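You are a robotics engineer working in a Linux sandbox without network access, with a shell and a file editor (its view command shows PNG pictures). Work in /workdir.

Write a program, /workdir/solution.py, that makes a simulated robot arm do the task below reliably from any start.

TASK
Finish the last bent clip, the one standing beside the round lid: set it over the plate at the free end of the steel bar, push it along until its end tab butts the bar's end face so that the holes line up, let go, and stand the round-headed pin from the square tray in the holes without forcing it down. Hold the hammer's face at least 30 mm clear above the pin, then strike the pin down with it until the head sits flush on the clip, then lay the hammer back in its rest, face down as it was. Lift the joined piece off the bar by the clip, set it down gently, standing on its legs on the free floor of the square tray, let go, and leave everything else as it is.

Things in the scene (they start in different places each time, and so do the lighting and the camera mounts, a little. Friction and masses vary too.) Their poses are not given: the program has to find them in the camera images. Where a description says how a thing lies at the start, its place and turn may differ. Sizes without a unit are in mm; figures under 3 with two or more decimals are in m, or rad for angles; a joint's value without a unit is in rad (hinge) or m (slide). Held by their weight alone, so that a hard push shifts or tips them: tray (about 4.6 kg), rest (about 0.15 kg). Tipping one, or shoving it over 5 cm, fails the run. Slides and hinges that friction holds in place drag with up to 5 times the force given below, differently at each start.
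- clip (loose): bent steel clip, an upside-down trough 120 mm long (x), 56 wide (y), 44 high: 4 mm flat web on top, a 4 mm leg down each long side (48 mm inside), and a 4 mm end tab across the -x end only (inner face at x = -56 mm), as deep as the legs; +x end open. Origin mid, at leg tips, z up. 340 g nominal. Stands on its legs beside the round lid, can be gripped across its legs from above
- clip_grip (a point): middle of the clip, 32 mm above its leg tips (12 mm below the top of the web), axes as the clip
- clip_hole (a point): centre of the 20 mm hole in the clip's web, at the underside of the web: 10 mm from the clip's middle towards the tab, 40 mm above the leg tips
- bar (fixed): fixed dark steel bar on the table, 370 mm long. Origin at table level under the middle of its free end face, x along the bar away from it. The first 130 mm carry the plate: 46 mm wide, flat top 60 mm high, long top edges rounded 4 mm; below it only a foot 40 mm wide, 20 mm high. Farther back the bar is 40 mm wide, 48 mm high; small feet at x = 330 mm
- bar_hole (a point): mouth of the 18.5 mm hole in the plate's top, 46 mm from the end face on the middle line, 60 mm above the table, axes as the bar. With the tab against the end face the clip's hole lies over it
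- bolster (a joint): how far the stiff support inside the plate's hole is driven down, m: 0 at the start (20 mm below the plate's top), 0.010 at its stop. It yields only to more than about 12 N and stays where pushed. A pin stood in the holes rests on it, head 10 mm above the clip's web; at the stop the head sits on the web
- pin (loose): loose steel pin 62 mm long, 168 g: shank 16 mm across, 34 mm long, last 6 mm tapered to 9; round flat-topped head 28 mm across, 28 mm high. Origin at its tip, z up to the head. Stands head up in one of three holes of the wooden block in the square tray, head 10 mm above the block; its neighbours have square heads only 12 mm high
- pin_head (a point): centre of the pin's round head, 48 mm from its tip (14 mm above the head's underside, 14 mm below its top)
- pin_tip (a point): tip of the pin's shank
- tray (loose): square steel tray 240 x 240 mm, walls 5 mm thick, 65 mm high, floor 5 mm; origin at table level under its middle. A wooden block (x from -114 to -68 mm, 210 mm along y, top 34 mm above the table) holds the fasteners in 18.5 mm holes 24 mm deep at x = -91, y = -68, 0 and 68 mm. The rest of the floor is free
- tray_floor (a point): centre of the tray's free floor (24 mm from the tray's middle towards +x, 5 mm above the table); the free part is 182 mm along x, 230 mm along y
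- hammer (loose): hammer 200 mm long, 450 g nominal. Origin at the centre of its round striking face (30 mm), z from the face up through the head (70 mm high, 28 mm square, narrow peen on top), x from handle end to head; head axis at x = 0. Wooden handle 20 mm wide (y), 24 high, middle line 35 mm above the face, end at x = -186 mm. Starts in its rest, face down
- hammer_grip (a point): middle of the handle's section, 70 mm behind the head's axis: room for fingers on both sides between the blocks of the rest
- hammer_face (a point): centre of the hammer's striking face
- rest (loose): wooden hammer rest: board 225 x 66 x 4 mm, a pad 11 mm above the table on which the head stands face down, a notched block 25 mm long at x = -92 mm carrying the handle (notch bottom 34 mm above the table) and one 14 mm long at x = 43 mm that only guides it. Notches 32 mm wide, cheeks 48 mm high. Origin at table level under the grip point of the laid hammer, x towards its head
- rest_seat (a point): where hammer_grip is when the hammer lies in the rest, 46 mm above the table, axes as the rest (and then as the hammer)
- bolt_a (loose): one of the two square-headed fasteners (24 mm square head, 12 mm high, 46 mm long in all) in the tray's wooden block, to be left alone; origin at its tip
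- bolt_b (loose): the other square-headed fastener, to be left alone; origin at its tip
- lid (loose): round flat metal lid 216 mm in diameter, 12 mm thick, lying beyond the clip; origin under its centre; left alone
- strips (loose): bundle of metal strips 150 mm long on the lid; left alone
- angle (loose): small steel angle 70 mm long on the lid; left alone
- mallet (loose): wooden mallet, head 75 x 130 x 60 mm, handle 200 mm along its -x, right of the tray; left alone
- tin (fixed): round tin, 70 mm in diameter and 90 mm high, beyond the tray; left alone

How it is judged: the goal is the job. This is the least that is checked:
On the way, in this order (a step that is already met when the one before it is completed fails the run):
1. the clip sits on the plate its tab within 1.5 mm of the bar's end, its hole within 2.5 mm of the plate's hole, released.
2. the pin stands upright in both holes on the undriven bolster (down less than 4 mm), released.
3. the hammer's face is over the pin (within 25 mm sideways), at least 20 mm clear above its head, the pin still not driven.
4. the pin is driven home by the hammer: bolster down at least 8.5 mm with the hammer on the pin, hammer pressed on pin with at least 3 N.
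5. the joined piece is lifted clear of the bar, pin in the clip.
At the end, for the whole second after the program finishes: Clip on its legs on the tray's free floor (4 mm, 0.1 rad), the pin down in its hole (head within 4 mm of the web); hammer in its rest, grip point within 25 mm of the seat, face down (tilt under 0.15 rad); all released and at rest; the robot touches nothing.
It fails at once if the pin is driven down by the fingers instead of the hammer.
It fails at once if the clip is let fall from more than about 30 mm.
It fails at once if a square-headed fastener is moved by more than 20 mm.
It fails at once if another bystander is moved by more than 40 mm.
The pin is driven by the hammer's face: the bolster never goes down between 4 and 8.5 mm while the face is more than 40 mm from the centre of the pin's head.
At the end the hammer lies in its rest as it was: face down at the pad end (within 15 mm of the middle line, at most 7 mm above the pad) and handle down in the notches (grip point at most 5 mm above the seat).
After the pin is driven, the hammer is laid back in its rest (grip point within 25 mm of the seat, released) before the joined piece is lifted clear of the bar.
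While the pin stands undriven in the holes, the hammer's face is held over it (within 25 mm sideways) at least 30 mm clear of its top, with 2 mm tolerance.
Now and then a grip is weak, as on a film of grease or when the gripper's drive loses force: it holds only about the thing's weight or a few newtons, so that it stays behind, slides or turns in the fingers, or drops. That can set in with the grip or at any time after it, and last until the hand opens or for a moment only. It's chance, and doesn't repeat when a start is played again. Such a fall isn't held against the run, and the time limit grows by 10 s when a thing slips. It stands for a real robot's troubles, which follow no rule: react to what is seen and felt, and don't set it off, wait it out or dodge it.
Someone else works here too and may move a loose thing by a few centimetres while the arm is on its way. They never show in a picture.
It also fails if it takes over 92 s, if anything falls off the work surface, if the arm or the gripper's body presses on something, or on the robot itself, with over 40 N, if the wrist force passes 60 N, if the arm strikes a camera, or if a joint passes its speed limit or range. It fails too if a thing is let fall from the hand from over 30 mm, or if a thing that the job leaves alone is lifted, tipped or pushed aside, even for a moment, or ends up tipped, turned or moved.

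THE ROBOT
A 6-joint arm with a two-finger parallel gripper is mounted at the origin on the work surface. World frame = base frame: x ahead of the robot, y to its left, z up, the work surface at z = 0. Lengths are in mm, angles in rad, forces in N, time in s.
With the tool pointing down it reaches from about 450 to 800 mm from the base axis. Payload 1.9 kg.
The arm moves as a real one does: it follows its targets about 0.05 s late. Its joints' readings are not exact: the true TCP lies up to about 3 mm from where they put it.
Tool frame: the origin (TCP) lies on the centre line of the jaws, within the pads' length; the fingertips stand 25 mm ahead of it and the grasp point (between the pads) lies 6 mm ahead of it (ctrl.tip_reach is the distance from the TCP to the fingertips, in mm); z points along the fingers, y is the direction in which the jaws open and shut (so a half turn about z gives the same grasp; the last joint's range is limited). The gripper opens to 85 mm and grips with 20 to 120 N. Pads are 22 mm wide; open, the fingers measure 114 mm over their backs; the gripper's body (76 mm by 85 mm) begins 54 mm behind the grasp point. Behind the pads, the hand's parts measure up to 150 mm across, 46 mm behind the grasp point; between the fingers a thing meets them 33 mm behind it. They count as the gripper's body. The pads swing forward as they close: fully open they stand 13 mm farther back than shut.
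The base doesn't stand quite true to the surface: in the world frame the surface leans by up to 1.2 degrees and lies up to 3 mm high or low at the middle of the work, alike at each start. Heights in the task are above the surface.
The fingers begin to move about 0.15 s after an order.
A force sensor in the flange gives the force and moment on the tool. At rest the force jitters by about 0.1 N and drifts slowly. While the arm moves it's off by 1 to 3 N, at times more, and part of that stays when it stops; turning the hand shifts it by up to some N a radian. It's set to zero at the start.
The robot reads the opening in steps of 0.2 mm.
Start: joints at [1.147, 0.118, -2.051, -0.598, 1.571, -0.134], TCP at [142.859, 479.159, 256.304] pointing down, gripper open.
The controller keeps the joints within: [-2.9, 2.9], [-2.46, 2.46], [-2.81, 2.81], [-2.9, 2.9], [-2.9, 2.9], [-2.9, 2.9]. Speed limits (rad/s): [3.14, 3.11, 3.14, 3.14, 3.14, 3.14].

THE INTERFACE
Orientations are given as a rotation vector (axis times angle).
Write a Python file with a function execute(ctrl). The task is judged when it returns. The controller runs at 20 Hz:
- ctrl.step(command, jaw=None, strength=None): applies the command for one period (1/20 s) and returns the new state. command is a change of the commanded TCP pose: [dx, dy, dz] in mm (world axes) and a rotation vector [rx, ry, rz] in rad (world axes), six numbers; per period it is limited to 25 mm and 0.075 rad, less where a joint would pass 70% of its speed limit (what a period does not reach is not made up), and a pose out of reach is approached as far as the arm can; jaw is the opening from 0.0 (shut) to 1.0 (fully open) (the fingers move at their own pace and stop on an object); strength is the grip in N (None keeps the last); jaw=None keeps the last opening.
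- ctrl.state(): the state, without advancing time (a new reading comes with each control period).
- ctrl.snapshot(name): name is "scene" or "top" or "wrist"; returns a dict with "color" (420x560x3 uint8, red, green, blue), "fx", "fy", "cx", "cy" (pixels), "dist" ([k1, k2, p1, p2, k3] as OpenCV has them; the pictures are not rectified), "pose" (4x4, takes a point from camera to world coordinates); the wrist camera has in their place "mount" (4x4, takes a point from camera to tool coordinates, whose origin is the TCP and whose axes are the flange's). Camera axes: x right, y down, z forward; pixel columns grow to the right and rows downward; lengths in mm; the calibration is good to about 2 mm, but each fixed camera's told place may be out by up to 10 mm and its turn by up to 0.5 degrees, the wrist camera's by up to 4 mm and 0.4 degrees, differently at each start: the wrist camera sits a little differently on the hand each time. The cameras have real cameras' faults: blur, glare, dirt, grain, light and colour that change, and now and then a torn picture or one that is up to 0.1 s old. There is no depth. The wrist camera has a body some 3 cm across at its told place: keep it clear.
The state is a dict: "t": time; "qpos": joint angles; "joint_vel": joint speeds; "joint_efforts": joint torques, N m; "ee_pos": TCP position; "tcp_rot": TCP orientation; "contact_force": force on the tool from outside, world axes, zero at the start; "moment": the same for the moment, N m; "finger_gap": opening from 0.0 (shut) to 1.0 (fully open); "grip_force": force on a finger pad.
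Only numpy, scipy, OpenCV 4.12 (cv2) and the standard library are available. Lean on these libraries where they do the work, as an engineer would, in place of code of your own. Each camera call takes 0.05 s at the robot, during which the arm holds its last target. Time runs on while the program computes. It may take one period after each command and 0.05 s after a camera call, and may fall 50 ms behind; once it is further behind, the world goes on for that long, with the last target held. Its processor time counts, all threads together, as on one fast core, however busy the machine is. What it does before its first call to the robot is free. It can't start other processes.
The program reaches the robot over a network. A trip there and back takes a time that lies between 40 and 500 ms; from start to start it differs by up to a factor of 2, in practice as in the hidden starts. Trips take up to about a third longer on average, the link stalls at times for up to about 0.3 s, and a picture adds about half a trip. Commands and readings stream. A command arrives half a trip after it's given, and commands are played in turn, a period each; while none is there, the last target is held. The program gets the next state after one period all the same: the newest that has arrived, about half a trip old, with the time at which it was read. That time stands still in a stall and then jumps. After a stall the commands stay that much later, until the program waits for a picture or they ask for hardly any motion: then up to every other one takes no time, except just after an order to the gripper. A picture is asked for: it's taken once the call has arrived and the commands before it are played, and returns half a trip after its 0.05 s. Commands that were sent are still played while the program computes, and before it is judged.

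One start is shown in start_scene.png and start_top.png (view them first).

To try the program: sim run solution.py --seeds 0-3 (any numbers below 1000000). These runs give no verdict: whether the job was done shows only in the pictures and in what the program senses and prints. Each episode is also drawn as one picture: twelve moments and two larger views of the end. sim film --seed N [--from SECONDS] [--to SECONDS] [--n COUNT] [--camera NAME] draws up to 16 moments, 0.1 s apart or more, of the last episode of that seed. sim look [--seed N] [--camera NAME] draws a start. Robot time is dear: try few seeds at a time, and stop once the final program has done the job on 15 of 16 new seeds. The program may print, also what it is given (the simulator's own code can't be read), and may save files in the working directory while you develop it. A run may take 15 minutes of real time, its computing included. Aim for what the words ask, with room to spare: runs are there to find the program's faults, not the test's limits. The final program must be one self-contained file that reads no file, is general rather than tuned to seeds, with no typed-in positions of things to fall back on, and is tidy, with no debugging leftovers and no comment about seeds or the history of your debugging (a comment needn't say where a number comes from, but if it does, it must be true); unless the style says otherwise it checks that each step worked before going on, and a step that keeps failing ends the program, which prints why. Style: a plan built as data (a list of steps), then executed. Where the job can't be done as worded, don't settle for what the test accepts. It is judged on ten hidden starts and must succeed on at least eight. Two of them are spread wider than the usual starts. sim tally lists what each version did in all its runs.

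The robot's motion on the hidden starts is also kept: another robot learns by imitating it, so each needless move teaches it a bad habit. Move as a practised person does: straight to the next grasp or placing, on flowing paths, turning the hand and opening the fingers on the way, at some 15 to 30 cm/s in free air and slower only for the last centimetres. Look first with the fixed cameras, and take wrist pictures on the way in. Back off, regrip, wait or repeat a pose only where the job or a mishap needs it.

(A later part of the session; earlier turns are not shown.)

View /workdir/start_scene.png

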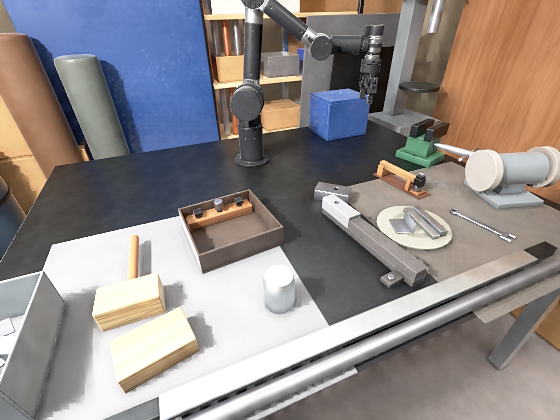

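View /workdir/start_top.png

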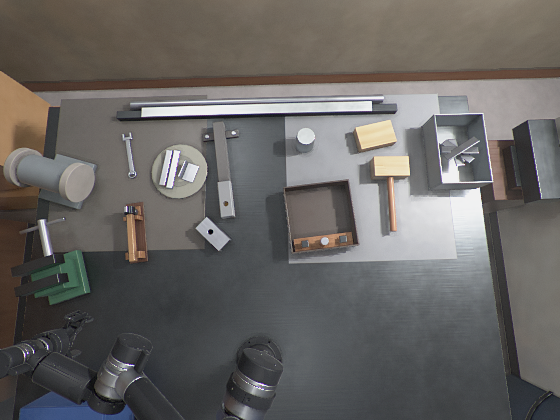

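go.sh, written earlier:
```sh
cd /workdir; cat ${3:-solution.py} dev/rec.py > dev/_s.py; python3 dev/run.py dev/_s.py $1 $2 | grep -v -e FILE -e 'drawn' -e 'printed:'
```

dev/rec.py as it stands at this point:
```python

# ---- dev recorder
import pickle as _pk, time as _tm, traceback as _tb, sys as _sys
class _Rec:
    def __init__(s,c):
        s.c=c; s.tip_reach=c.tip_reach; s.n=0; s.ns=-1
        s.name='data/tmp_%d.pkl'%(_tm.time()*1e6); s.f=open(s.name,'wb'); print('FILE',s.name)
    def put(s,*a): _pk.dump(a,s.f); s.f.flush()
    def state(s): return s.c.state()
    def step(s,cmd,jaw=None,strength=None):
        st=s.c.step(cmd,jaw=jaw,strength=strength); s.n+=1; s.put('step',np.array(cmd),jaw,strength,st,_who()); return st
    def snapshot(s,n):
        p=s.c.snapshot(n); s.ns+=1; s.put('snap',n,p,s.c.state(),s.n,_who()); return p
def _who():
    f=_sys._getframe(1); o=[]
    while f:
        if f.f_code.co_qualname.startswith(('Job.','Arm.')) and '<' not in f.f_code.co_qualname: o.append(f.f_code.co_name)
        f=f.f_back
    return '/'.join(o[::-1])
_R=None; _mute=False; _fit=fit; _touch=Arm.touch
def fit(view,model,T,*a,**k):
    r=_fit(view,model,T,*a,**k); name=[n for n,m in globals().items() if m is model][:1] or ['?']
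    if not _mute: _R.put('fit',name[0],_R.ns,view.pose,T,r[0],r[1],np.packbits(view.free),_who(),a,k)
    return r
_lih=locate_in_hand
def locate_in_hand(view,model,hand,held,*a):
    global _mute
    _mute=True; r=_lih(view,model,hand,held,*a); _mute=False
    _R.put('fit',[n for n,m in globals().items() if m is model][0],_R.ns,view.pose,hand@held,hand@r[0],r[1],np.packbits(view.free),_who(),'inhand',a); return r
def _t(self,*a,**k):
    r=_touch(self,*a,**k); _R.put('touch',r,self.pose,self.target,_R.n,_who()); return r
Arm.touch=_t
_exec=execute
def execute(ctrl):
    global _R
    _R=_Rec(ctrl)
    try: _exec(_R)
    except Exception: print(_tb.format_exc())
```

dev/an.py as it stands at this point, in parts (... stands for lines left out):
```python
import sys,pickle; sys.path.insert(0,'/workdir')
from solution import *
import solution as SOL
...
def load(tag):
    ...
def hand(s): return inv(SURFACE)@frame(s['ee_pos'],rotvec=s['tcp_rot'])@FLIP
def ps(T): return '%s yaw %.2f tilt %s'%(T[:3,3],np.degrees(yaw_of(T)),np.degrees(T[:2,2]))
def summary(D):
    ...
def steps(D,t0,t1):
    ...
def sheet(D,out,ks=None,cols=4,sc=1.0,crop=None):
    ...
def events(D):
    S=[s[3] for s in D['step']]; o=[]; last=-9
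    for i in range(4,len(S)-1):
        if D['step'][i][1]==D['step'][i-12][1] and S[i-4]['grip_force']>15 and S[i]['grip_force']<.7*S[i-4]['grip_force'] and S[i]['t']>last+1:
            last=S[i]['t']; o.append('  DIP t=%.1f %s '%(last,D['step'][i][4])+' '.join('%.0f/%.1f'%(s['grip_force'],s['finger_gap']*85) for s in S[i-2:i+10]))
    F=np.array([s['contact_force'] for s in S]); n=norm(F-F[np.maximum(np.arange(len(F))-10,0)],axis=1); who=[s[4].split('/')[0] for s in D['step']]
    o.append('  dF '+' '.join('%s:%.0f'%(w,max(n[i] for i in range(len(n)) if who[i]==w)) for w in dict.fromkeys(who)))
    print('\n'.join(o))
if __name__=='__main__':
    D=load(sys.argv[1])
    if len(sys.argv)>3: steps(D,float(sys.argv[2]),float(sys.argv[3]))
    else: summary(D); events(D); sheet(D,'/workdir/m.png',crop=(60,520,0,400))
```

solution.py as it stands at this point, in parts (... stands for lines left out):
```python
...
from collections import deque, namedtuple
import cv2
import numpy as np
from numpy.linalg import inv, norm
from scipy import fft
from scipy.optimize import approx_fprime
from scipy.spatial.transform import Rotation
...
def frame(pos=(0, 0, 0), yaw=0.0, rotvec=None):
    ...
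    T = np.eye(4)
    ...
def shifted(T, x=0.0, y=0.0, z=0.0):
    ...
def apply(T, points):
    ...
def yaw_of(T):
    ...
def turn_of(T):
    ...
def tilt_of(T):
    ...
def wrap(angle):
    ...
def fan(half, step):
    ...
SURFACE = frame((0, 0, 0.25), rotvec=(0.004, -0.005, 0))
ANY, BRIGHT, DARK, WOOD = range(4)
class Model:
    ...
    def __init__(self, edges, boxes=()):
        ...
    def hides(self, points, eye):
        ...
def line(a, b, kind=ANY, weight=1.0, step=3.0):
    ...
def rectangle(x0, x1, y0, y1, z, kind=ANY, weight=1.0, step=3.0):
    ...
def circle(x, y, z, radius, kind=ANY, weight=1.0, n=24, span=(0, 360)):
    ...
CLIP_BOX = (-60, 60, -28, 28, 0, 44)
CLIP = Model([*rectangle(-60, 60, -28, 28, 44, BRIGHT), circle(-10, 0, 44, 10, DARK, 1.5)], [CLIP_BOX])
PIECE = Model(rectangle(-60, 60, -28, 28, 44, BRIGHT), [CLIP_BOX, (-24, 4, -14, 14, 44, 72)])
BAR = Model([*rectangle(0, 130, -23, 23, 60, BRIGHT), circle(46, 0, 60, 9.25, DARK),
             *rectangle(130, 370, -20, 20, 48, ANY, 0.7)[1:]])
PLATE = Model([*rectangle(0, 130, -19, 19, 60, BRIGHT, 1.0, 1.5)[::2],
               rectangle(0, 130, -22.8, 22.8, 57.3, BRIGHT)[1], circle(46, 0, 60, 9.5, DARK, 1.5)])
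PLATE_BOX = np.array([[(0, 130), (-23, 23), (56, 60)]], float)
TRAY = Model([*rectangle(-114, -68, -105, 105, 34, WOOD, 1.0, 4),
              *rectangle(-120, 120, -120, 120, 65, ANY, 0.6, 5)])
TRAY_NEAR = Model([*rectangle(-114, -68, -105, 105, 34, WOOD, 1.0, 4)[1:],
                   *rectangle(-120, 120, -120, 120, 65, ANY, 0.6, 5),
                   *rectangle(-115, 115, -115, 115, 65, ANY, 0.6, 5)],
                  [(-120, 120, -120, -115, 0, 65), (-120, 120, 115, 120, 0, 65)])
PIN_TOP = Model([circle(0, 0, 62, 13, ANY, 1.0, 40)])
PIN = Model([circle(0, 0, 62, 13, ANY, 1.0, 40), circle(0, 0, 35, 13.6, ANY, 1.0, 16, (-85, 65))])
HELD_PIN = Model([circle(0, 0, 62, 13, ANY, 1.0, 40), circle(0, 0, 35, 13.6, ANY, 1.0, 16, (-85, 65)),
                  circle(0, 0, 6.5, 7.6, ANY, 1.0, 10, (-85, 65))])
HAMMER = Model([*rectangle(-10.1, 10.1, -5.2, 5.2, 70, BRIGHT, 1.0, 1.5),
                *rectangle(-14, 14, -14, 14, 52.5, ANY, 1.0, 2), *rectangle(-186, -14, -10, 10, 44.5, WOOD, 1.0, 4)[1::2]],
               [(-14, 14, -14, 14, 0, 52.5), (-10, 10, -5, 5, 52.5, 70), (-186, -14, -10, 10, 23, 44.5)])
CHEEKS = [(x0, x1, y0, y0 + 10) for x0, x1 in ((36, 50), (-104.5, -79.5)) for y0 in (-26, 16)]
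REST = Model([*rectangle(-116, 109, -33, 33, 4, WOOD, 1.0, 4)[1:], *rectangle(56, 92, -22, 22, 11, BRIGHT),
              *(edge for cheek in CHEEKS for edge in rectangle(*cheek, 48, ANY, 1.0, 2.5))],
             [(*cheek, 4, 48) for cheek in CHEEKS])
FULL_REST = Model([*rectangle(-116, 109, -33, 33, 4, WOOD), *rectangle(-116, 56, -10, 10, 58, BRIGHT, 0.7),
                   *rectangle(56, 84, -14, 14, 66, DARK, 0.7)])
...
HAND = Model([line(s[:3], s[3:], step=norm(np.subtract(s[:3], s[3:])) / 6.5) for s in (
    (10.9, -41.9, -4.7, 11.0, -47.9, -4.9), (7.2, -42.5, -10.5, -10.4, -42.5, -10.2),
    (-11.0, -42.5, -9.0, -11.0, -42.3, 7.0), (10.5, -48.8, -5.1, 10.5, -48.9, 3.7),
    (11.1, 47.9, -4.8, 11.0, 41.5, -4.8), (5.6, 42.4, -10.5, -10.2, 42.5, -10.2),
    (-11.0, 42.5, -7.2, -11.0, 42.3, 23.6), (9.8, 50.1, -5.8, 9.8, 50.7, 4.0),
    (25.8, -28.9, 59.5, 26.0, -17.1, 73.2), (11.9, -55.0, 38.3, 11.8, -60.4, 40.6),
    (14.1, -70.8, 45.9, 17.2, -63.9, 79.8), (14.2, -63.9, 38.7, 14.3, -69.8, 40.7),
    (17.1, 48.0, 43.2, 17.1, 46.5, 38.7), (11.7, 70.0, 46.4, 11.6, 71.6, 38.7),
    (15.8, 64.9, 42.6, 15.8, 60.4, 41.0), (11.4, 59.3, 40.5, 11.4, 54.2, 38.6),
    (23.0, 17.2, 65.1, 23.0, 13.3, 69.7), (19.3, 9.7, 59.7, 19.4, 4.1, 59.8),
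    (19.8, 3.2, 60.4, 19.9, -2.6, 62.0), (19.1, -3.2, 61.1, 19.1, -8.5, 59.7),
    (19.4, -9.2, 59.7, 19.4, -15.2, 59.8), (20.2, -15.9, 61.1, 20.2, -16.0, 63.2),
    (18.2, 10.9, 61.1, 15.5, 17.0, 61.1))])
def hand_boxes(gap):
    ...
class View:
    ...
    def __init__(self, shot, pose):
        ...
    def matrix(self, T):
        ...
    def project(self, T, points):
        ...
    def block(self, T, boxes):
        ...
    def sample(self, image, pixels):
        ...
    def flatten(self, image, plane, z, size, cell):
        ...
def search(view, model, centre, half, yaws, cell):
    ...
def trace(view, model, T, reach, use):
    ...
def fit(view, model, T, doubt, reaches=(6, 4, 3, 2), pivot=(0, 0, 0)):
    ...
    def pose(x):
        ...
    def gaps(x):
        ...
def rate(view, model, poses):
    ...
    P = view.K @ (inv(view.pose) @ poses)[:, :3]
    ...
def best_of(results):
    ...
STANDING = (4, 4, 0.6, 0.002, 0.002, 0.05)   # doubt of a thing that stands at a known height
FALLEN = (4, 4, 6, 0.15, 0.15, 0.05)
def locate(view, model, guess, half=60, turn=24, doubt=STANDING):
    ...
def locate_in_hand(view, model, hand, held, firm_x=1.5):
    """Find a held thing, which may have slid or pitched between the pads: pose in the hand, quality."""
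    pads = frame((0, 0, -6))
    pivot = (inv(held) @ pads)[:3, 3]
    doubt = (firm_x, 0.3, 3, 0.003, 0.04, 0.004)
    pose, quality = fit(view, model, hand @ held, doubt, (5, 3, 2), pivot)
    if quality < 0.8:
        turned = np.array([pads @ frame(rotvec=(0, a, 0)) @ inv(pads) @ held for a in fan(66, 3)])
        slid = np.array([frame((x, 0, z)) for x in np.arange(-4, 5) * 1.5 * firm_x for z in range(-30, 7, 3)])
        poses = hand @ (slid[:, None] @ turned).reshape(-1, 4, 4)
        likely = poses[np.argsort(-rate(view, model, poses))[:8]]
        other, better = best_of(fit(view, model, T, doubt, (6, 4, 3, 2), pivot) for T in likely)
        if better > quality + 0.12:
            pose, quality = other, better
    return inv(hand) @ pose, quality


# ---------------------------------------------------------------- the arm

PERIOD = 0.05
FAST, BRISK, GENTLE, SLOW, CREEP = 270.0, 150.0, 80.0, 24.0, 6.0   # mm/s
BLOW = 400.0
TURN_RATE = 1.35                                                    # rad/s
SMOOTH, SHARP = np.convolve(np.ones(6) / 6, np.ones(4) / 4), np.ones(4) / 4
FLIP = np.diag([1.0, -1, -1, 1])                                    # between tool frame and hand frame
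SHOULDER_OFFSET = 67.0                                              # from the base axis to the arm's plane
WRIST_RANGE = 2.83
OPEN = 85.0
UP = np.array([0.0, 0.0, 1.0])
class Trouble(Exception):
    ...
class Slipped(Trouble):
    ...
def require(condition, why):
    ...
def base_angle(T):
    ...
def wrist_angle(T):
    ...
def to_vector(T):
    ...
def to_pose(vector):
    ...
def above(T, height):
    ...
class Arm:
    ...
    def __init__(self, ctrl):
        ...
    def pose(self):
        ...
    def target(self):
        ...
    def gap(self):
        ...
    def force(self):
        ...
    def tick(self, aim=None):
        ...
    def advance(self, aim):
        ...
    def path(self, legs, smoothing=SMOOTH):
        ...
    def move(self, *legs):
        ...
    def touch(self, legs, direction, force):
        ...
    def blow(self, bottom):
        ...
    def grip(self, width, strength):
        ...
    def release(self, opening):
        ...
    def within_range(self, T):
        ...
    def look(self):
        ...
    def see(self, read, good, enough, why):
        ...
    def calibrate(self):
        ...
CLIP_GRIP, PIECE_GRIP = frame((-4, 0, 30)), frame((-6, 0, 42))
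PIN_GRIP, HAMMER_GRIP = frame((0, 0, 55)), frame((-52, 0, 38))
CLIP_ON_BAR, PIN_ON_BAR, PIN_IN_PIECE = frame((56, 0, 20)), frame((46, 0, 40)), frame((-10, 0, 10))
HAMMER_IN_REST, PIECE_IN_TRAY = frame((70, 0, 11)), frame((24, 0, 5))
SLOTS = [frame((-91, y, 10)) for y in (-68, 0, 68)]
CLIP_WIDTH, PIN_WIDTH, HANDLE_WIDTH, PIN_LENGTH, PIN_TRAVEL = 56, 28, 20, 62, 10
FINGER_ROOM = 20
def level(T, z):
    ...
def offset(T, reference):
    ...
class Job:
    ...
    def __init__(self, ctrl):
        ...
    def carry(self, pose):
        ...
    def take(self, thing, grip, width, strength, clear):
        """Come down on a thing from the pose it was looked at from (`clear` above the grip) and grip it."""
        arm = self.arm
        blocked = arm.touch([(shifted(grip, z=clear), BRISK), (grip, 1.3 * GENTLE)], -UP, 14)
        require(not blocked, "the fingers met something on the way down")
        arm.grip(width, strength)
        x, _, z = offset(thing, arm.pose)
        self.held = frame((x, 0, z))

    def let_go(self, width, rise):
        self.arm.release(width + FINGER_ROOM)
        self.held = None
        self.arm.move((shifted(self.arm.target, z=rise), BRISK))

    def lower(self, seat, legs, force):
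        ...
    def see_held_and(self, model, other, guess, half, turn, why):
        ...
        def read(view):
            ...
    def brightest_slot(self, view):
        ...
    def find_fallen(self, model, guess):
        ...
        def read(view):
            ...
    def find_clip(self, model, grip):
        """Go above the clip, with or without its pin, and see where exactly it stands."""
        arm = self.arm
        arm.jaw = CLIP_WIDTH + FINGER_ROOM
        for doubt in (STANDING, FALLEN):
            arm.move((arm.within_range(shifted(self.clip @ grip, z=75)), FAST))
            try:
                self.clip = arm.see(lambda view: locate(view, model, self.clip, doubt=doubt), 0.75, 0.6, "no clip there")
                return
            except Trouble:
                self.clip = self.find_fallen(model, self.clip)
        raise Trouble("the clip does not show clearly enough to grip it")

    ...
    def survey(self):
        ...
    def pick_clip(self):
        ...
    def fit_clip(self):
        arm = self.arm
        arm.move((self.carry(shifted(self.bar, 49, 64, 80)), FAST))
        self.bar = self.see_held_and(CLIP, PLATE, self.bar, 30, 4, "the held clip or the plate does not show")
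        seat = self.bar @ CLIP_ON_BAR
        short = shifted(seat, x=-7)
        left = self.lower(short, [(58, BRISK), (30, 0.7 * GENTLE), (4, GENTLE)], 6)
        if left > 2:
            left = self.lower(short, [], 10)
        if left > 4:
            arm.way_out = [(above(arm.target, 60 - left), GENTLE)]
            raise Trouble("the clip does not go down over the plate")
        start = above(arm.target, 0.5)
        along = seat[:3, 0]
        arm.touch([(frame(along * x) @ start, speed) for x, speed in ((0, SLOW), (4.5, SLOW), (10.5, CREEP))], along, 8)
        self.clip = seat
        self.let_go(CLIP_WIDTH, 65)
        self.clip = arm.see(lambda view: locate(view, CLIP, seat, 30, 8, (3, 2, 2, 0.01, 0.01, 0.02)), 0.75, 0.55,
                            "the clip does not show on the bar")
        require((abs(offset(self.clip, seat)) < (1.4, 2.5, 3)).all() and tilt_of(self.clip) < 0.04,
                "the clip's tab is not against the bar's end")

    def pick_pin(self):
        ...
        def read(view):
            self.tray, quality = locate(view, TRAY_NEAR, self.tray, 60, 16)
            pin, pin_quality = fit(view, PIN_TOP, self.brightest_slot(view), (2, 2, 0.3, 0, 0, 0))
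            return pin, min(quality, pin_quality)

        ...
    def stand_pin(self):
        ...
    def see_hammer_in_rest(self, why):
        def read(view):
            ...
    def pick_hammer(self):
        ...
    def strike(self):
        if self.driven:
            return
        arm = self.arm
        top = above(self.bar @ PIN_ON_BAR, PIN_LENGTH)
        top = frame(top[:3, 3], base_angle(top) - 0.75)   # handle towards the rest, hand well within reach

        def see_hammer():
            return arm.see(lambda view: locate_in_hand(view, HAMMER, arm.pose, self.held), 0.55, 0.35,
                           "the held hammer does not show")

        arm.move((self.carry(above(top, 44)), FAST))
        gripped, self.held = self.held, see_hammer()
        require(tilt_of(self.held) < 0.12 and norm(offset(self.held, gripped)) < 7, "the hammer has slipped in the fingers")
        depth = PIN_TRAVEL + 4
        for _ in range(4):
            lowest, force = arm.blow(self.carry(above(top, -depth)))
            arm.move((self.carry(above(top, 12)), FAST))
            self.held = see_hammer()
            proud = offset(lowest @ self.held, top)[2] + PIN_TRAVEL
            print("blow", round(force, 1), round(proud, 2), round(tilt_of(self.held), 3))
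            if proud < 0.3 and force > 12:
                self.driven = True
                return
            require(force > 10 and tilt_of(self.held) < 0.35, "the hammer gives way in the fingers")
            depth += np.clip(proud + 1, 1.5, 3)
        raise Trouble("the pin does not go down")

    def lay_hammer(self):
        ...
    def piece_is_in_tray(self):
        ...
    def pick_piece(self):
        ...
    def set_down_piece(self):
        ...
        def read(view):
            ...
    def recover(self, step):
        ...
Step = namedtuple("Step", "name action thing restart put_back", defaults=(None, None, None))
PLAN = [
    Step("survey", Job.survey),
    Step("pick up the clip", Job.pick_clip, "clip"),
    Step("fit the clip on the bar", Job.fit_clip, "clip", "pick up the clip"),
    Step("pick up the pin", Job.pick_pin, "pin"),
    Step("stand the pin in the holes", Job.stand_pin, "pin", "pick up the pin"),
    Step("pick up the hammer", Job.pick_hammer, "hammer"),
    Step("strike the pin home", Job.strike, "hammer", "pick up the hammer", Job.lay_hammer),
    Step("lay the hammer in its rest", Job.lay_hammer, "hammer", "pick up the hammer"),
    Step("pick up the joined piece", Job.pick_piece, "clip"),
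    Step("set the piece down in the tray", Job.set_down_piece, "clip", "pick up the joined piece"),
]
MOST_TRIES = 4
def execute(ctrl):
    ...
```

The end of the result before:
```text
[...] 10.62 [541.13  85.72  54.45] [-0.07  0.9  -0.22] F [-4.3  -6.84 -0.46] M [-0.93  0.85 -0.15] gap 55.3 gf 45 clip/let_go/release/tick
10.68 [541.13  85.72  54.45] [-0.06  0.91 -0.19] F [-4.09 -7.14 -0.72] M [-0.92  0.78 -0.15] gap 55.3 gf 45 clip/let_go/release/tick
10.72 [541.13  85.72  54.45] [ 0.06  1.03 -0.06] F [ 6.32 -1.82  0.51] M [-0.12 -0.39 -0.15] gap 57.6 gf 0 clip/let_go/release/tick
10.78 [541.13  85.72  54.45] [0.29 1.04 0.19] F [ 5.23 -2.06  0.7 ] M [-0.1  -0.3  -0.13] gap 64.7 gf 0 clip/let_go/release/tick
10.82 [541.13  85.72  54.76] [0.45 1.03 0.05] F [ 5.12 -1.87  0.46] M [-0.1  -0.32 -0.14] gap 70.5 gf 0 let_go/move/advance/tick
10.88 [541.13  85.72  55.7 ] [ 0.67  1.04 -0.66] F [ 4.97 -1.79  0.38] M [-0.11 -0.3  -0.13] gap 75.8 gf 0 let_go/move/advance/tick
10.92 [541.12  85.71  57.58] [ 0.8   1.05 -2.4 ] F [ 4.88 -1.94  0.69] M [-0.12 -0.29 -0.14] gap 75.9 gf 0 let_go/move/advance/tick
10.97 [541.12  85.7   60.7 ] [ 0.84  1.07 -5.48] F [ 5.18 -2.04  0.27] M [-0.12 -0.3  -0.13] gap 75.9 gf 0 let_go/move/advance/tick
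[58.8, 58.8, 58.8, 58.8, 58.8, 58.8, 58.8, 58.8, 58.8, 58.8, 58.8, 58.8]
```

```bash
cd /workdir; python3 - <<'E'
s=open('solution.py').read()
def rep(a,b):
    global s
    assert a in s, a
    s=s.replace(a,b)
rep('''    doubt = (firm_x, 0.3, 3, 0.003, 0.04, 0.004)
    pose, quality = fit(view, model, hand @ held, doubt, (5, 3, 2), pivot)
''','''    skew = yaw_of(held) if abs(yaw_of(held)) > 0.02 else 0.0   # a thing gripped askew may straighten
    doubt = (firm_x, 0.3, 3, 0.003, 0.04, 0.02 if skew else 0.004)
    starts = [frame(yaw=-a) @ held for a in np.linspace(0, skew, 6 if skew else 1)]
    pose, quality = best_of(fit(view, model, hand @ T, doubt, (5, 3, 2), pivot) for T in starts)
''')
rep('''        x, _, z = offset(thing, arm.pose)
        self.held = frame((x, 0, z))
''','''        x, _, z = offset(thing, arm.pose)
        skew = yaw_of(inv(grip) @ thing)
        self.held = frame(yaw=skew) @ frame((x, 0, z))
''')
rep('''        arm.jaw = CLIP_WIDTH + FINGER_ROOM
        for doubt in (STANDING, FALLEN):
            arm.move((arm.within_range(shifted(self.clip @ grip, z=75)), FAST))
''','''        for doubt in (STANDING, FALLEN):
            askew = abs(wrist_angle(self.clip)) > WRIST_RANGE
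            arm.jaw = OPEN if askew else CLIP_WIDTH + FINGER_ROOM
            arm.move((arm.within_range(shifted(self.clip @ grip, z=75)), FAST))
''')
rep("self.arm.release(width + FINGER_ROOM)","self.arm.release(min(max(width, self.arm.gap) + FINGER_ROOM, OPEN))")
rep('''        left = self.lower(short, [(58, BRISK), (30, 0.7 * GENTLE), (4, GENTLE)], 6)
        if left > 2:
''','''        left = self.lower(short, [(58, BRISK), (45, GENTLE), (35, 1.3 * SLOW), (4, GENTLE)], 6)
        if 2 < left < 12:   # it may have pitched in the fingers and landed on one end
''')
rep("along, 8)","along, 7)")
rep("270.0, 150.0, 80.0, 24.0, 6.0","270.0, 150.0, 80.0, 24.0, 5.5")
rep('''            pin, pin_quality = fit(view, PIN_TOP, self.brightest_slot(view), (2, 2, 0.3, 0, 0, 0))
''','''            pin, pin_quality = best_of(locate(view, PIN_TOP, self.tray @ slot, 10, 0, (2, 2, 0.3, 0, 0, 0))
                                       for slot in SLOTS)
''')
rep("depth = PIN_TRAVEL + 4","depth = PIN_TRAVEL + 2.5")
rep("if proud < 0.3 and force > 12:","if force > 12 and proud < (0.3 if force > 25 else -1):")
open('solution.py','w').write(s)
s=open('dev/rec.py').read()
rep("        st=s.c.step(cmd,jaw=jaw,","""        if FAULTS:
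            who=_who(); f=s.__dict__.setdefault('fault',FAULTS[int(_tm.time()*1e6)%len(FAULTS)]); name,delay,dur,width=f
            if name in who and 'k' not in s.__dict__: s.k=s.n+delay*20; print('FAULT',f,'at %.1f'%(s.c.state()['t']+delay))
            if 'k' in s.__dict__ and s.k<=s.n<s.k+dur*20:
                if jaw*85>width or s.c.state()['finger_gap']*85<width-5: s.k=-1e9
                else: jaw=width/85
        st=s.c.step(cmd,jaw=jaw,""")
s=s.replace("class _Rec:","FAULTS=globals().get('FAULTS')\nclass _Rec:")
open('dev/rec.py','w').write(s)
E
cat > dev/fault.sh <<'E'
cd /workdir; (cat solution.py; echo "FAULTS=$3") > dev/x2.py; bash dev/go.sh $1 $2 dev/x2.py
E
cat > dev/t7.py <<'E'
exec(open('dev/an.py').read().split('if __name__')[0])
import glob
for f in sorted(glob.glob('data/[ab]_*.pkl')):
    D=load(f[5:-4])
    for r in D['fit']:
        if r[0]=='TRAY_NEAR' and 'pick_pin' in r[7]:
            v=View(D['snap'][r[1]][1],r[2]); v.free=np.unpackbits(r[6]).reshape(420,560)
            print(f,[round(locate(v,PIN_TOP,r[4]@s,10,0,(2,2,.3,0,0,0))[1],2) for s in SLOTS],[round(search(v,PIN_TOP,r[4]@s,(10,10),[0],2.5)[1],2) for s in SLOTS])
E
python3 dev/t7.py; bash dev/go.sh 4 b;  bash dev/go.sh 9-11 b
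```

```text
data/a_1.pkl [0.34, 0.95, 0.54] [0.34, 0.73, 0.26]
data/a_2.pkl [0.33, 0.47, 0.97] [0.2, 0.2, 0.59]
data/a_3.pkl [1.0, 0.55, 0.5] [0.67, 0.16, 0.22]
data/a_7.pkl [0.41, 1.0, 0.59] [0.27, 0.7, 0.2]
data/a_8.pkl [0.34, 0.35, 0.82] [0.28, 0.15, 0.67]
data/b_5.pkl [0.97, 0.5, 0.44] [0.67, 0.12, 0.24]
data/b_6.pkl [0.6, 0.75, 0.56] [0.22, 0.54, 0.34]
seed 4: ran (50.81 s, 0.38 s of it while the program computed)
  peaks (forces smoothed over 0.04 s; joint_speed as a share of its limit): {'wrist_N': 24.68, 'joint_speed': 0.68}
    blow 27.7 -4.17 0.018
    Done after 49.5 s.
1 run

seed 9: ran (47.08 s, 0.37 s of it while the program computed)
  peaks (forces smoothed over 0.04 s; joint_speed as a share of its limit): {'wrist_N': 33.61, 'joint_speed': 0.44}; upsets: ['clip was moved 22 mm at 1.6 s']
    blow 42.0 -2.37 0.022
    Done after 45.8 s.
seed 10: ran (59.81 s, 0.65 s of it while the program computed)
  peaks (forces smoothed over 0.04 s; joint_speed as a share of its limit): {'wrist_N': 26.48, 'joint_speed': 0.45}
    blow 8.6 -2.19 0.003
    31.1 s, strike the pin home: the hammer gives way in the fingers
    blow 36.3 -3.59 0.001
    Done after 58.5 s.
seed 11: ran (47.87 s, 0.32 s of it while the program computed)
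  peaks (forces smoothed over 0.04 s; joint_speed as a share of its limit): {'wrist_N': 29.57, 'joint_speed': 0.37}
    blow 40.8 -3.32 0.031
    Done after 46.5 s.
3 run
```

```bash
cd /workdir; python3 dev/an.py b_10 | cut -c1-200; python3 dev/an.py b_10 28.9 30.4 | cut -c1-130;  python3 dev/an.py b_4 | cut -c1-200 | head -12; python3 dev/an.py b_10 >/dev/null
```

View /workdir/m.png

```text
  4.0 #2 pick_clip/find_clip/see      CLIP      q0.95 [465.5  108.5    0.47] yaw -143.61 tilt [0.02 0.03]  d[-0.61  0.14  0.47]  inhand 
  5.3   touch False pick_clip/take [468.99 110.18  31.91] [468.73 110.89  30.47]
  9.1 #3 fit_clip/see_held_and/see    CLIP      q0.85 [582.55  61.    79.9 ] yaw -6.22 tilt [-0.55  0.09]  d[ 0.59  0.14 -0.78]  inhand [  5.32   0.14 -31.85] yaw 0.05 tilt [-0.47  0.01]
  9.1 #3 fit_clip/see_held_and/see    PLATE     q0.85 [528.19   5.34  -0.15] yaw -5.55 tilt [ 0.01 -0.  ]  d[-0.81  0.78 -0.15]  inhand 
 11.9   touch True fit_clip/lower [572.13   1.21  51.58] [571.91   0.95  51.53]
 13.2   touch True fit_clip [578.72   0.78  51.9 ] [578.75   0.28  52.03]
 14.6 #4 fit_clip/see                 CLIP      q0.99 [584.08   0.41  20.22] yaw -5.53 tilt [-0.69 -0.17]  d[0.11 0.5  0.38]  inhand 
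 16.4 #5 pick_pin/see                 TRAY_NEAR q0.97 [ 573.3  -241.07   -0.43] yaw -1.30 tilt [-0.03  0.07]  d[-1.05  0.28 -0.43]  inhand 
 16.4 #5 pick_pin/see                 PIN_TOP   q1.00 [ 480.3  -307.54    9.65] yaw -1.30 tilt [-0.03  0.07]  d[-0.46 -0.58  0.04]  inhand 
 16.4 #5 pick_pin/see                 PIN_TOP   q0.45 [ 489.66 -249.23    9.55] yaw -1.30 tilt [-0.03  0.07]  d[-2.44 -0.07  0.02]  inhand 
 16.4 #5 pick_pin/see                 PIN_TOP   q0.41 [ 488.5  -181.01    9.44] yaw -1.30 tilt [-0.03  0.07]  d[ 2.35  0.1  -0.01]  inhand 
 17.5   touch False pick_pin/take [ 480.68 -307.18   65.  ] [ 480.27 -307.47   64.65]
 20.6 #6 stand_pin/see                HELD_PIN  q0.77 [574.23   0.42  88.4 ] yaw -5.62 tilt [-0.33  0.04]  d[ 0.39 -0.05 -0.3 ]  inhand [  0.09  -0.05 -55.64] yaw 0.00 tilt [-0.25  0.01]
 22.4   touch True stand_pin/lower [574.91   1.29  99.8 ] [574.16   1.14  99.7 ]
 23.7 #7 stand_pin/see                PIN       q0.72 [574.93   0.77  39.46] yaw -5.55 tilt [ 0.01 -0.  ]  d[ 0.96 -0.25 -0.38]  inhand 
 25.4 #8 ammer/see_hammer_in_rest/see HAMMER    q0.78 [560.86 273.63  10.97] yaw -9.53 tilt [ 0.01 -0.01]  d[ 0.07 -0.95 -0.03]  inhand 
 25.4 #8 ammer/see_hammer_in_rest/see REST      q0.86 [491.93 285.6   -0.29] yaw -9.45 tilt [ 0.01 -0.02]  d[ 0.12 -0.71 -0.29]  inhand 
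 26.7   touch False pick_hammer/take [509.45 282.35  49.23] [509.58 282.23  48.98]
 29.7 #9 strike/see                   HAMMER    q0.76 [573.84   0.89 143.84] yaw -49.53 tilt [ 0.19 -0.05]  d[-0.14  0.16 -1.92]  inhand [ 51.63   0.16 -40.4 ] yaw 0.07 tilt [0.19 0.04]
 31.1 #10 strike/see                   HAMMER    q0.79 [574.71   0.86 115.77] yaw -49.59 tilt [-0.43  0.34]  d[ 0.3   0.08 -0.32]  inhand [ 51.93   0.24 -40.72] yaw 0.10 tilt [-0.17  0.03]
 32.7 #11 lay_hammer/see_held_and/see  HAMMER    q0.91 [554.39 230.15  81.71] yaw -9.38 tilt [-0.93  0.25]  d[ 0.92  0.03 -0.12]  inhand [ 52.85   0.27 -40.83] yaw 0.12 tilt [-1.03  0.08]
 32.7 #11 lay_hammer/see_held_and/see  REST      q0.82 [491.43 285.46  -0.33] yaw -9.39 tilt [ 0.01 -0.04]  d[-0.47 -0.22 -0.04]  inhand 
 35.6   touch False lay_hammer/lower [509.06 282.91  50.32] [509.05 282.29  49.44]
 37.1 #12 ammer/see_hammer_in_rest/see HAMMER    q0.76 [560.22 274.28  10.64] yaw -10.03 tilt [ 0.   -0.04]  d[-0.31 -2.3  -0.  ]  inhand 
 37.1 #12 ammer/see_hammer_in_rest/see REST      q0.88 [491.66 285.39  -0.53] yaw -9.43 tilt [ 0.02 -0.06]  d[ 0.24 -0.03 -0.2 ]  inhand 
 37.8 #13 ammer/see_hammer_in_rest/see HAMMER    q0.71 [559.61 274.67  10.45] yaw -9.22 tilt [ 0.02 -0.07]  d[ 1.29 -1.94  0.01]  inhand 
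 37.8 #13 ammer/see_hammer_in_rest/see REST      q0.85 [491.75 285.57  -0.6 ] yaw -9.45 tilt [ 0.04 -0.08]  d[ 0.06  0.18 -0.07]  inhand 
 39.0   touch False pick_hammer/take [508.11 283.25  48.67] [508.3  282.95  48.48]
 41.8 #14 strike/see                   HAMMER    q0.77 [574.03   0.4  145.33] yaw -49.52 tilt [0.04 0.08]  d[ 0.24  0.13 -1.39]  inhand [ 51.8    0.13 -40.14] yaw 0.06 tilt [0.09 0.04]
 43.2 #15 strike/see                   HAMMER    q0.78 [574.4    1.04 115.76] yaw -49.59 tilt [-0.22  0.11]  d[ 0.01  0.04 -0.21]  inhand [ 51.82   0.17 -40.35] yaw 0.08 tilt [0.02 0.04]
 44.8 #16 lay_hammer/see_held_and/see  HAMMER    q0.88 [554.09 230.43  81.45] yaw -9.35 tilt [-0.83  0.11]  d[ 0.82  0.02 -0.12]  inhand [ 52.64   0.2  -40.47] yaw 0.11 tilt [-0.77  0.09]
 44.8 #16 lay_hammer/see_held_and/see  REST      q0.81 [491.59 285.35  -0.45] yaw -9.34 tilt [ 0.02 -0.09]  d[-0.13 -0.24  0.15]  inhand 
 47.7   touch True lay_hammer/lower [509.24 282.83  49.64] [509.25 282.2   49.57]
 49.3 #17 ammer/see_hammer_in_rest/see HAMMER    q0.77 [560.81 274.22  10.47] yaw -9.85 tilt [ 0.01 -0.09]  d[ 0.11 -2.23 -0.04]  inhand 
 49.3 #17 ammer/see_hammer_in_rest/see REST      q0.88 [491.7  285.41  -0.54] yaw -9.40 tilt [ 0.02 -0.11]  d[ 0.11  0.07 -0.09]  inhand 
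 51.0 #18 pick_piece/find_clip/see     PIECE     q0.99 [583.99   0.31  20.3 ] yaw -5.56 tilt [-0.71 -0.17]  d[-0.08 -0.11  0.08]  inhand 
 52.1   touch False pick_piece/take [577.51   0.59  64.69] [577.5    0.76  62.22]
 55.2 #19 _down_piece/see_held_and/see PIECE     q0.96 [ 597.33 -240.8    89.36] yaw -1.25 tilt [0.35 0.06]  d[-0.27  0.07 -0.32]  inhand [  5.43   0.07 -42.89] yaw 0.04 tilt [0.5 0. ]
 55.2 #19 _down_piece/see_held_and/see TRAY_NEAR q0.95 [ 572.98 -241.81   -1.54] yaw -1.33 tilt [-0.01  0.09]  d[-0.31  1.75 -1.11]  inhand 
 57.1   touch True set_down_piece/lower [ 591.51 -242.37   47.44] [ 591.16 -242.23   47.34]
 58.5 #20 set_down_piece/see           PIECE     q1.00 [ 597.78 -242.86    4.91] yaw -1.36 tilt [-0.48 -0.  ]  d[ 0.83 -0.48  1.45]  inhand 
 58.5 #20 set_down_piece/see           PIN       q0.90 [ 589.47 -243.28   14.93] yaw -1.36 tilt [-0.48 -0.  ]  d[ 1.79 -0.62  0.09]  inhand 
  DIP t=20.8 stand_pin/lower/touch/advance/tick 39/26.6 39/26.6 17/27.3 10/27.5 43/26.4 43/26.4 43/26.4 43/26.4 43/26.4 43/26.4 43/26.4 43/26.4
  dF pick_clip:4 fit_clip:29 pick_pin:3 stand_pin:10 pick_hammer:3 strike:38 lay_hammer:9 pick_piece:35 set_down_piece:41
28.94 [537.61  54.41 183.82] [ -7.26  69.64 -16.49] F [ 4.46  2.41 -4.49] M [ 0.03  0.21 -0.05] gap 18.3 gf 117 strike/move/advanc
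29.00 [538.44  47.85 185.44] [ -6.17  60.95 -14.34] F [ 4.82  2.17 -4.55] M [ 0.04  0.19 -0.03] gap 18.3 gf 117 strike/move/advanc
29.05 [538.99  43.46 186.52] [ -5.37  52.31 -12.45] F [ 5.29  1.27 -5.46] M [ 0.05  0.18 -0.04] gap 18.3 gf 117 strike/move/advanc
29.10 [539.3   40.97 187.13] [ -4.87  42.05 -10.66] F [ 4.88  1.2  -5.57] M [ 0.01  0.14 -0.06] gap 18.3 gf 117 strike/move/advanc
29.15 [539.44  39.86 187.4 ] [-4.5  31.25 -8.94] F [ 4.25  1.69 -4.82] M [-0.03  0.22 -0.06] gap 18.3 gf 117 strike/move/advance/t
29.15 [539.48  39.58 187.47] [-4.54 31.53 -9.01] F [ 4.25  1.69 -4.82] M [-0.03  0.22 -0.06] gap 18.3 gf 117 strike/move/advance/t
29.15 [539.48  39.58 187.47] [-4.54 31.53 -9.01] F [ 4.25  1.69 -4.82] M [-0.03  0.22 -0.06] gap 18.3 gf 117 ke/see/look/advance/t
29.29 [539.48  39.58 187.47] [-1.6   7.03 -3.1 ] F [ 3.93  0.99 -4.51] M [-0.1   0.16 -0.09] gap 18.3 gf 117 ke/see/look/advance/t
29.35 [539.48  39.58 187.47] [-0.66  2.23 -1.45] F [ 4.43  0.27 -4.91] M [-0.03  0.14 -0.05] gap 18.3 gf 117 ke/see/look/advance/t
29.39 [539.48  39.58 187.47] [-0.28  0.49 -0.75] F [ 4.77  1.07 -4.29] M [-0.05  0.17 -0.07] gap 18.3 gf 117 ke/see/look/advance/t
29.45 [539.48  39.58 187.47] [-0.11 -0.29 -0.32] F [ 4.45  1.31 -4.24] M [ 0.03  0.19 -0.07] gap 18.3 gf 117 ke/see/look/advance/t
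29.49 [539.48  39.58 187.47] [-0.13 -0.21 -0.28] F [ 4.63  1.64 -4.23] M [ 0.07  0.19 -0.07] gap 18.3 gf 117 ke/see/look/advance/t
29.80 [539.5   39.59 182.47] [-0.12 -0.18  5.09] F [ 4.27  1.68 -4.68] M [ 0.06  0.18 -0.05] gap 18.3 gf 117 strike/blow/advance/t
29.85 [539.53  39.61 172.47] [ 0.02 -0.2  15.06] F [ 3.01  1.69 -4.77] M [ 0.1   0.36 -0.08] gap 18.3 gf 117 strike/blow/advance/t
29.88 [539.58  39.65 158.78] [ 1.03 -0.29 28.46] F [ 3.58  1.68 -2.43] M [ 0.05  0.29 -0.07] gap 18.3 gf 117 strike/blow/advance/t
29.94 [539.62  39.68 145.1 ] [ 3.75 -0.46 37.51] F [4.73 1.95 0.22] M [ 0.05  0.11 -0.06] gap 18.3 gf 117 strike/blow/advance/tick
29.98 [539.65  39.7  136.41] [ 4.81 -0.55 37.36] F [5.13 1.02 0.28] M [ 0.04  0.09 -0.05] gap 18.3 gf 117 strike/blow/advance/tick
30.05 [539.67  39.71 132.72] [ 3.55 -0.52 20.31] F [ 5.18  1.27 -4.78] M [ 0.09  0.15 -0.06] gap 18.3 gf 117 strike/blow/advance/t
30.08 [539.67  39.71 132.72] [ 1.93 -0.43 10.4 ] F [ 4.93  1.99 -8.21] M [ 0.1   0.21 -0.06] gap 18.3 gf 117 strike/blow/advance/t
30.14 [539.67  39.71 132.72] [ 1.35 -0.4   1.67] F [5.78 1.87 4.16] M [-0.06 -0.35  0.02] gap 18.3 gf 119 strike/blow/advance/tick
30.19 [539.67  39.71 132.72] [ 1.48 -0.4   0.57] F [5.81 1.65 2.22] M [-0.04 -0.17  0.01] gap 18.3 gf 119 strike/blow/advance/tick
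30.24 [539.67  39.71 132.72] [ 1.53 -0.41  0.98] F [ 5.4   0.48 -4.28] M [ 0.08  0.19 -0.04] gap 18.3 gf 117 strike/blow/advance/t
30.30 [539.67  39.71 132.72] [ 1.44 -0.39  1.35] F [ 5.05  1.17 -4.2 ] M [ 0.11  0.21 -0.04] gap 18.3 gf 117 strike/blow/advance/t
30.35 [539.67  39.71 132.72] [ 1.18 -0.38  1.34] F [ 4.89  1.06 -4.17] M [ 0.1   0.22 -0.03] gap 18.3 gf 117 strike/blow/advance/t
30.39 [539.66  39.71 133.28] [ 0.9  -0.36  0.61] F [ 4.87  1.02 -4.34] M [ 0.09  0.23 -0.04] gap 18.3 gf 117 strike/move/advance/t
  2.8 #2 pick_clip/find_clip/see      CLIP      q0.94 [478.2  297.17   0.36] yaw -162.54 tilt [0.03 0.03]  d[-0.66  0.67  0.36]  inhand 
  3.9   touch False pick_clip/take [482.34 298.19  30.72] [482.03 298.39  30.36]
  8.4 #3 fit_clip/see_held_and/see    CLIP      q0.89 [512.52 175.58  79.48] yaw -8.03 tilt [-0.57  0.06]  d[ 1.16 -0.11 -1.1 ]  inhand [  5.96   0.98 -32.07] yaw 9.94 tilt [-0.55 -0.12]
  8.4 #3 fit_clip/see_held_and/see    PLATE     q0.90 [461.49 121.    -0.48] yaw -6.73 tilt [ 0.02 -0.01]  d[-0.9  -0.89 -0.48]  inhand 
 11.0   touch True fit_clip/lower [504.71 116.3   50.99] [504.5  116.01  50.93]
 12.5   touch True fit_clip [511.56 116.11  51.71] [511.56 115.17  51.42]
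 14.1 #4 fit_clip/see                 CLIP      q0.97 [517.74 115.41  20.4 ] yaw -6.92 tilt [-0.77 -0.23]  d[0.5  1.04 0.9 ]  inhand 
 15.9 #5 pick_pin/see                 TRAY_NEAR q0.95 [ 554.03 -253.28   -0.17] yaw 0.21 tilt [-0.02 -0.02]  d[-0.82 -0.09 -0.17]  inhand 
 15.9 #5 pick_pin/see                 PIN_TOP   q0.42 [ 466.54 -311.61    9.78] yaw 0.21 tilt [-0.02 -0.02]  d[ 0.8  -0.01 -0.01]  inhand 
 15.9 #5 pick_pin/see                 PIN_TOP   q0.36 [ 466.64 -262.62    9.8 ] yaw 0.21 tilt [-0.02 -0.02]  d[-1.42  0.98  0.  ]  inhand 
 15.9 #5 pick_pin/see                 PIN_TOP   q0.97 [ 462.53 -186.85    9.86] yaw 0.21 tilt [-0.02 -0.02]  d[-0.25 -1.23  0.04]  inhand 
 16.9   touch False pick_pin/take [ 462.98 -187.07   65.16] [ 462.52 -186.86   64.86]
```

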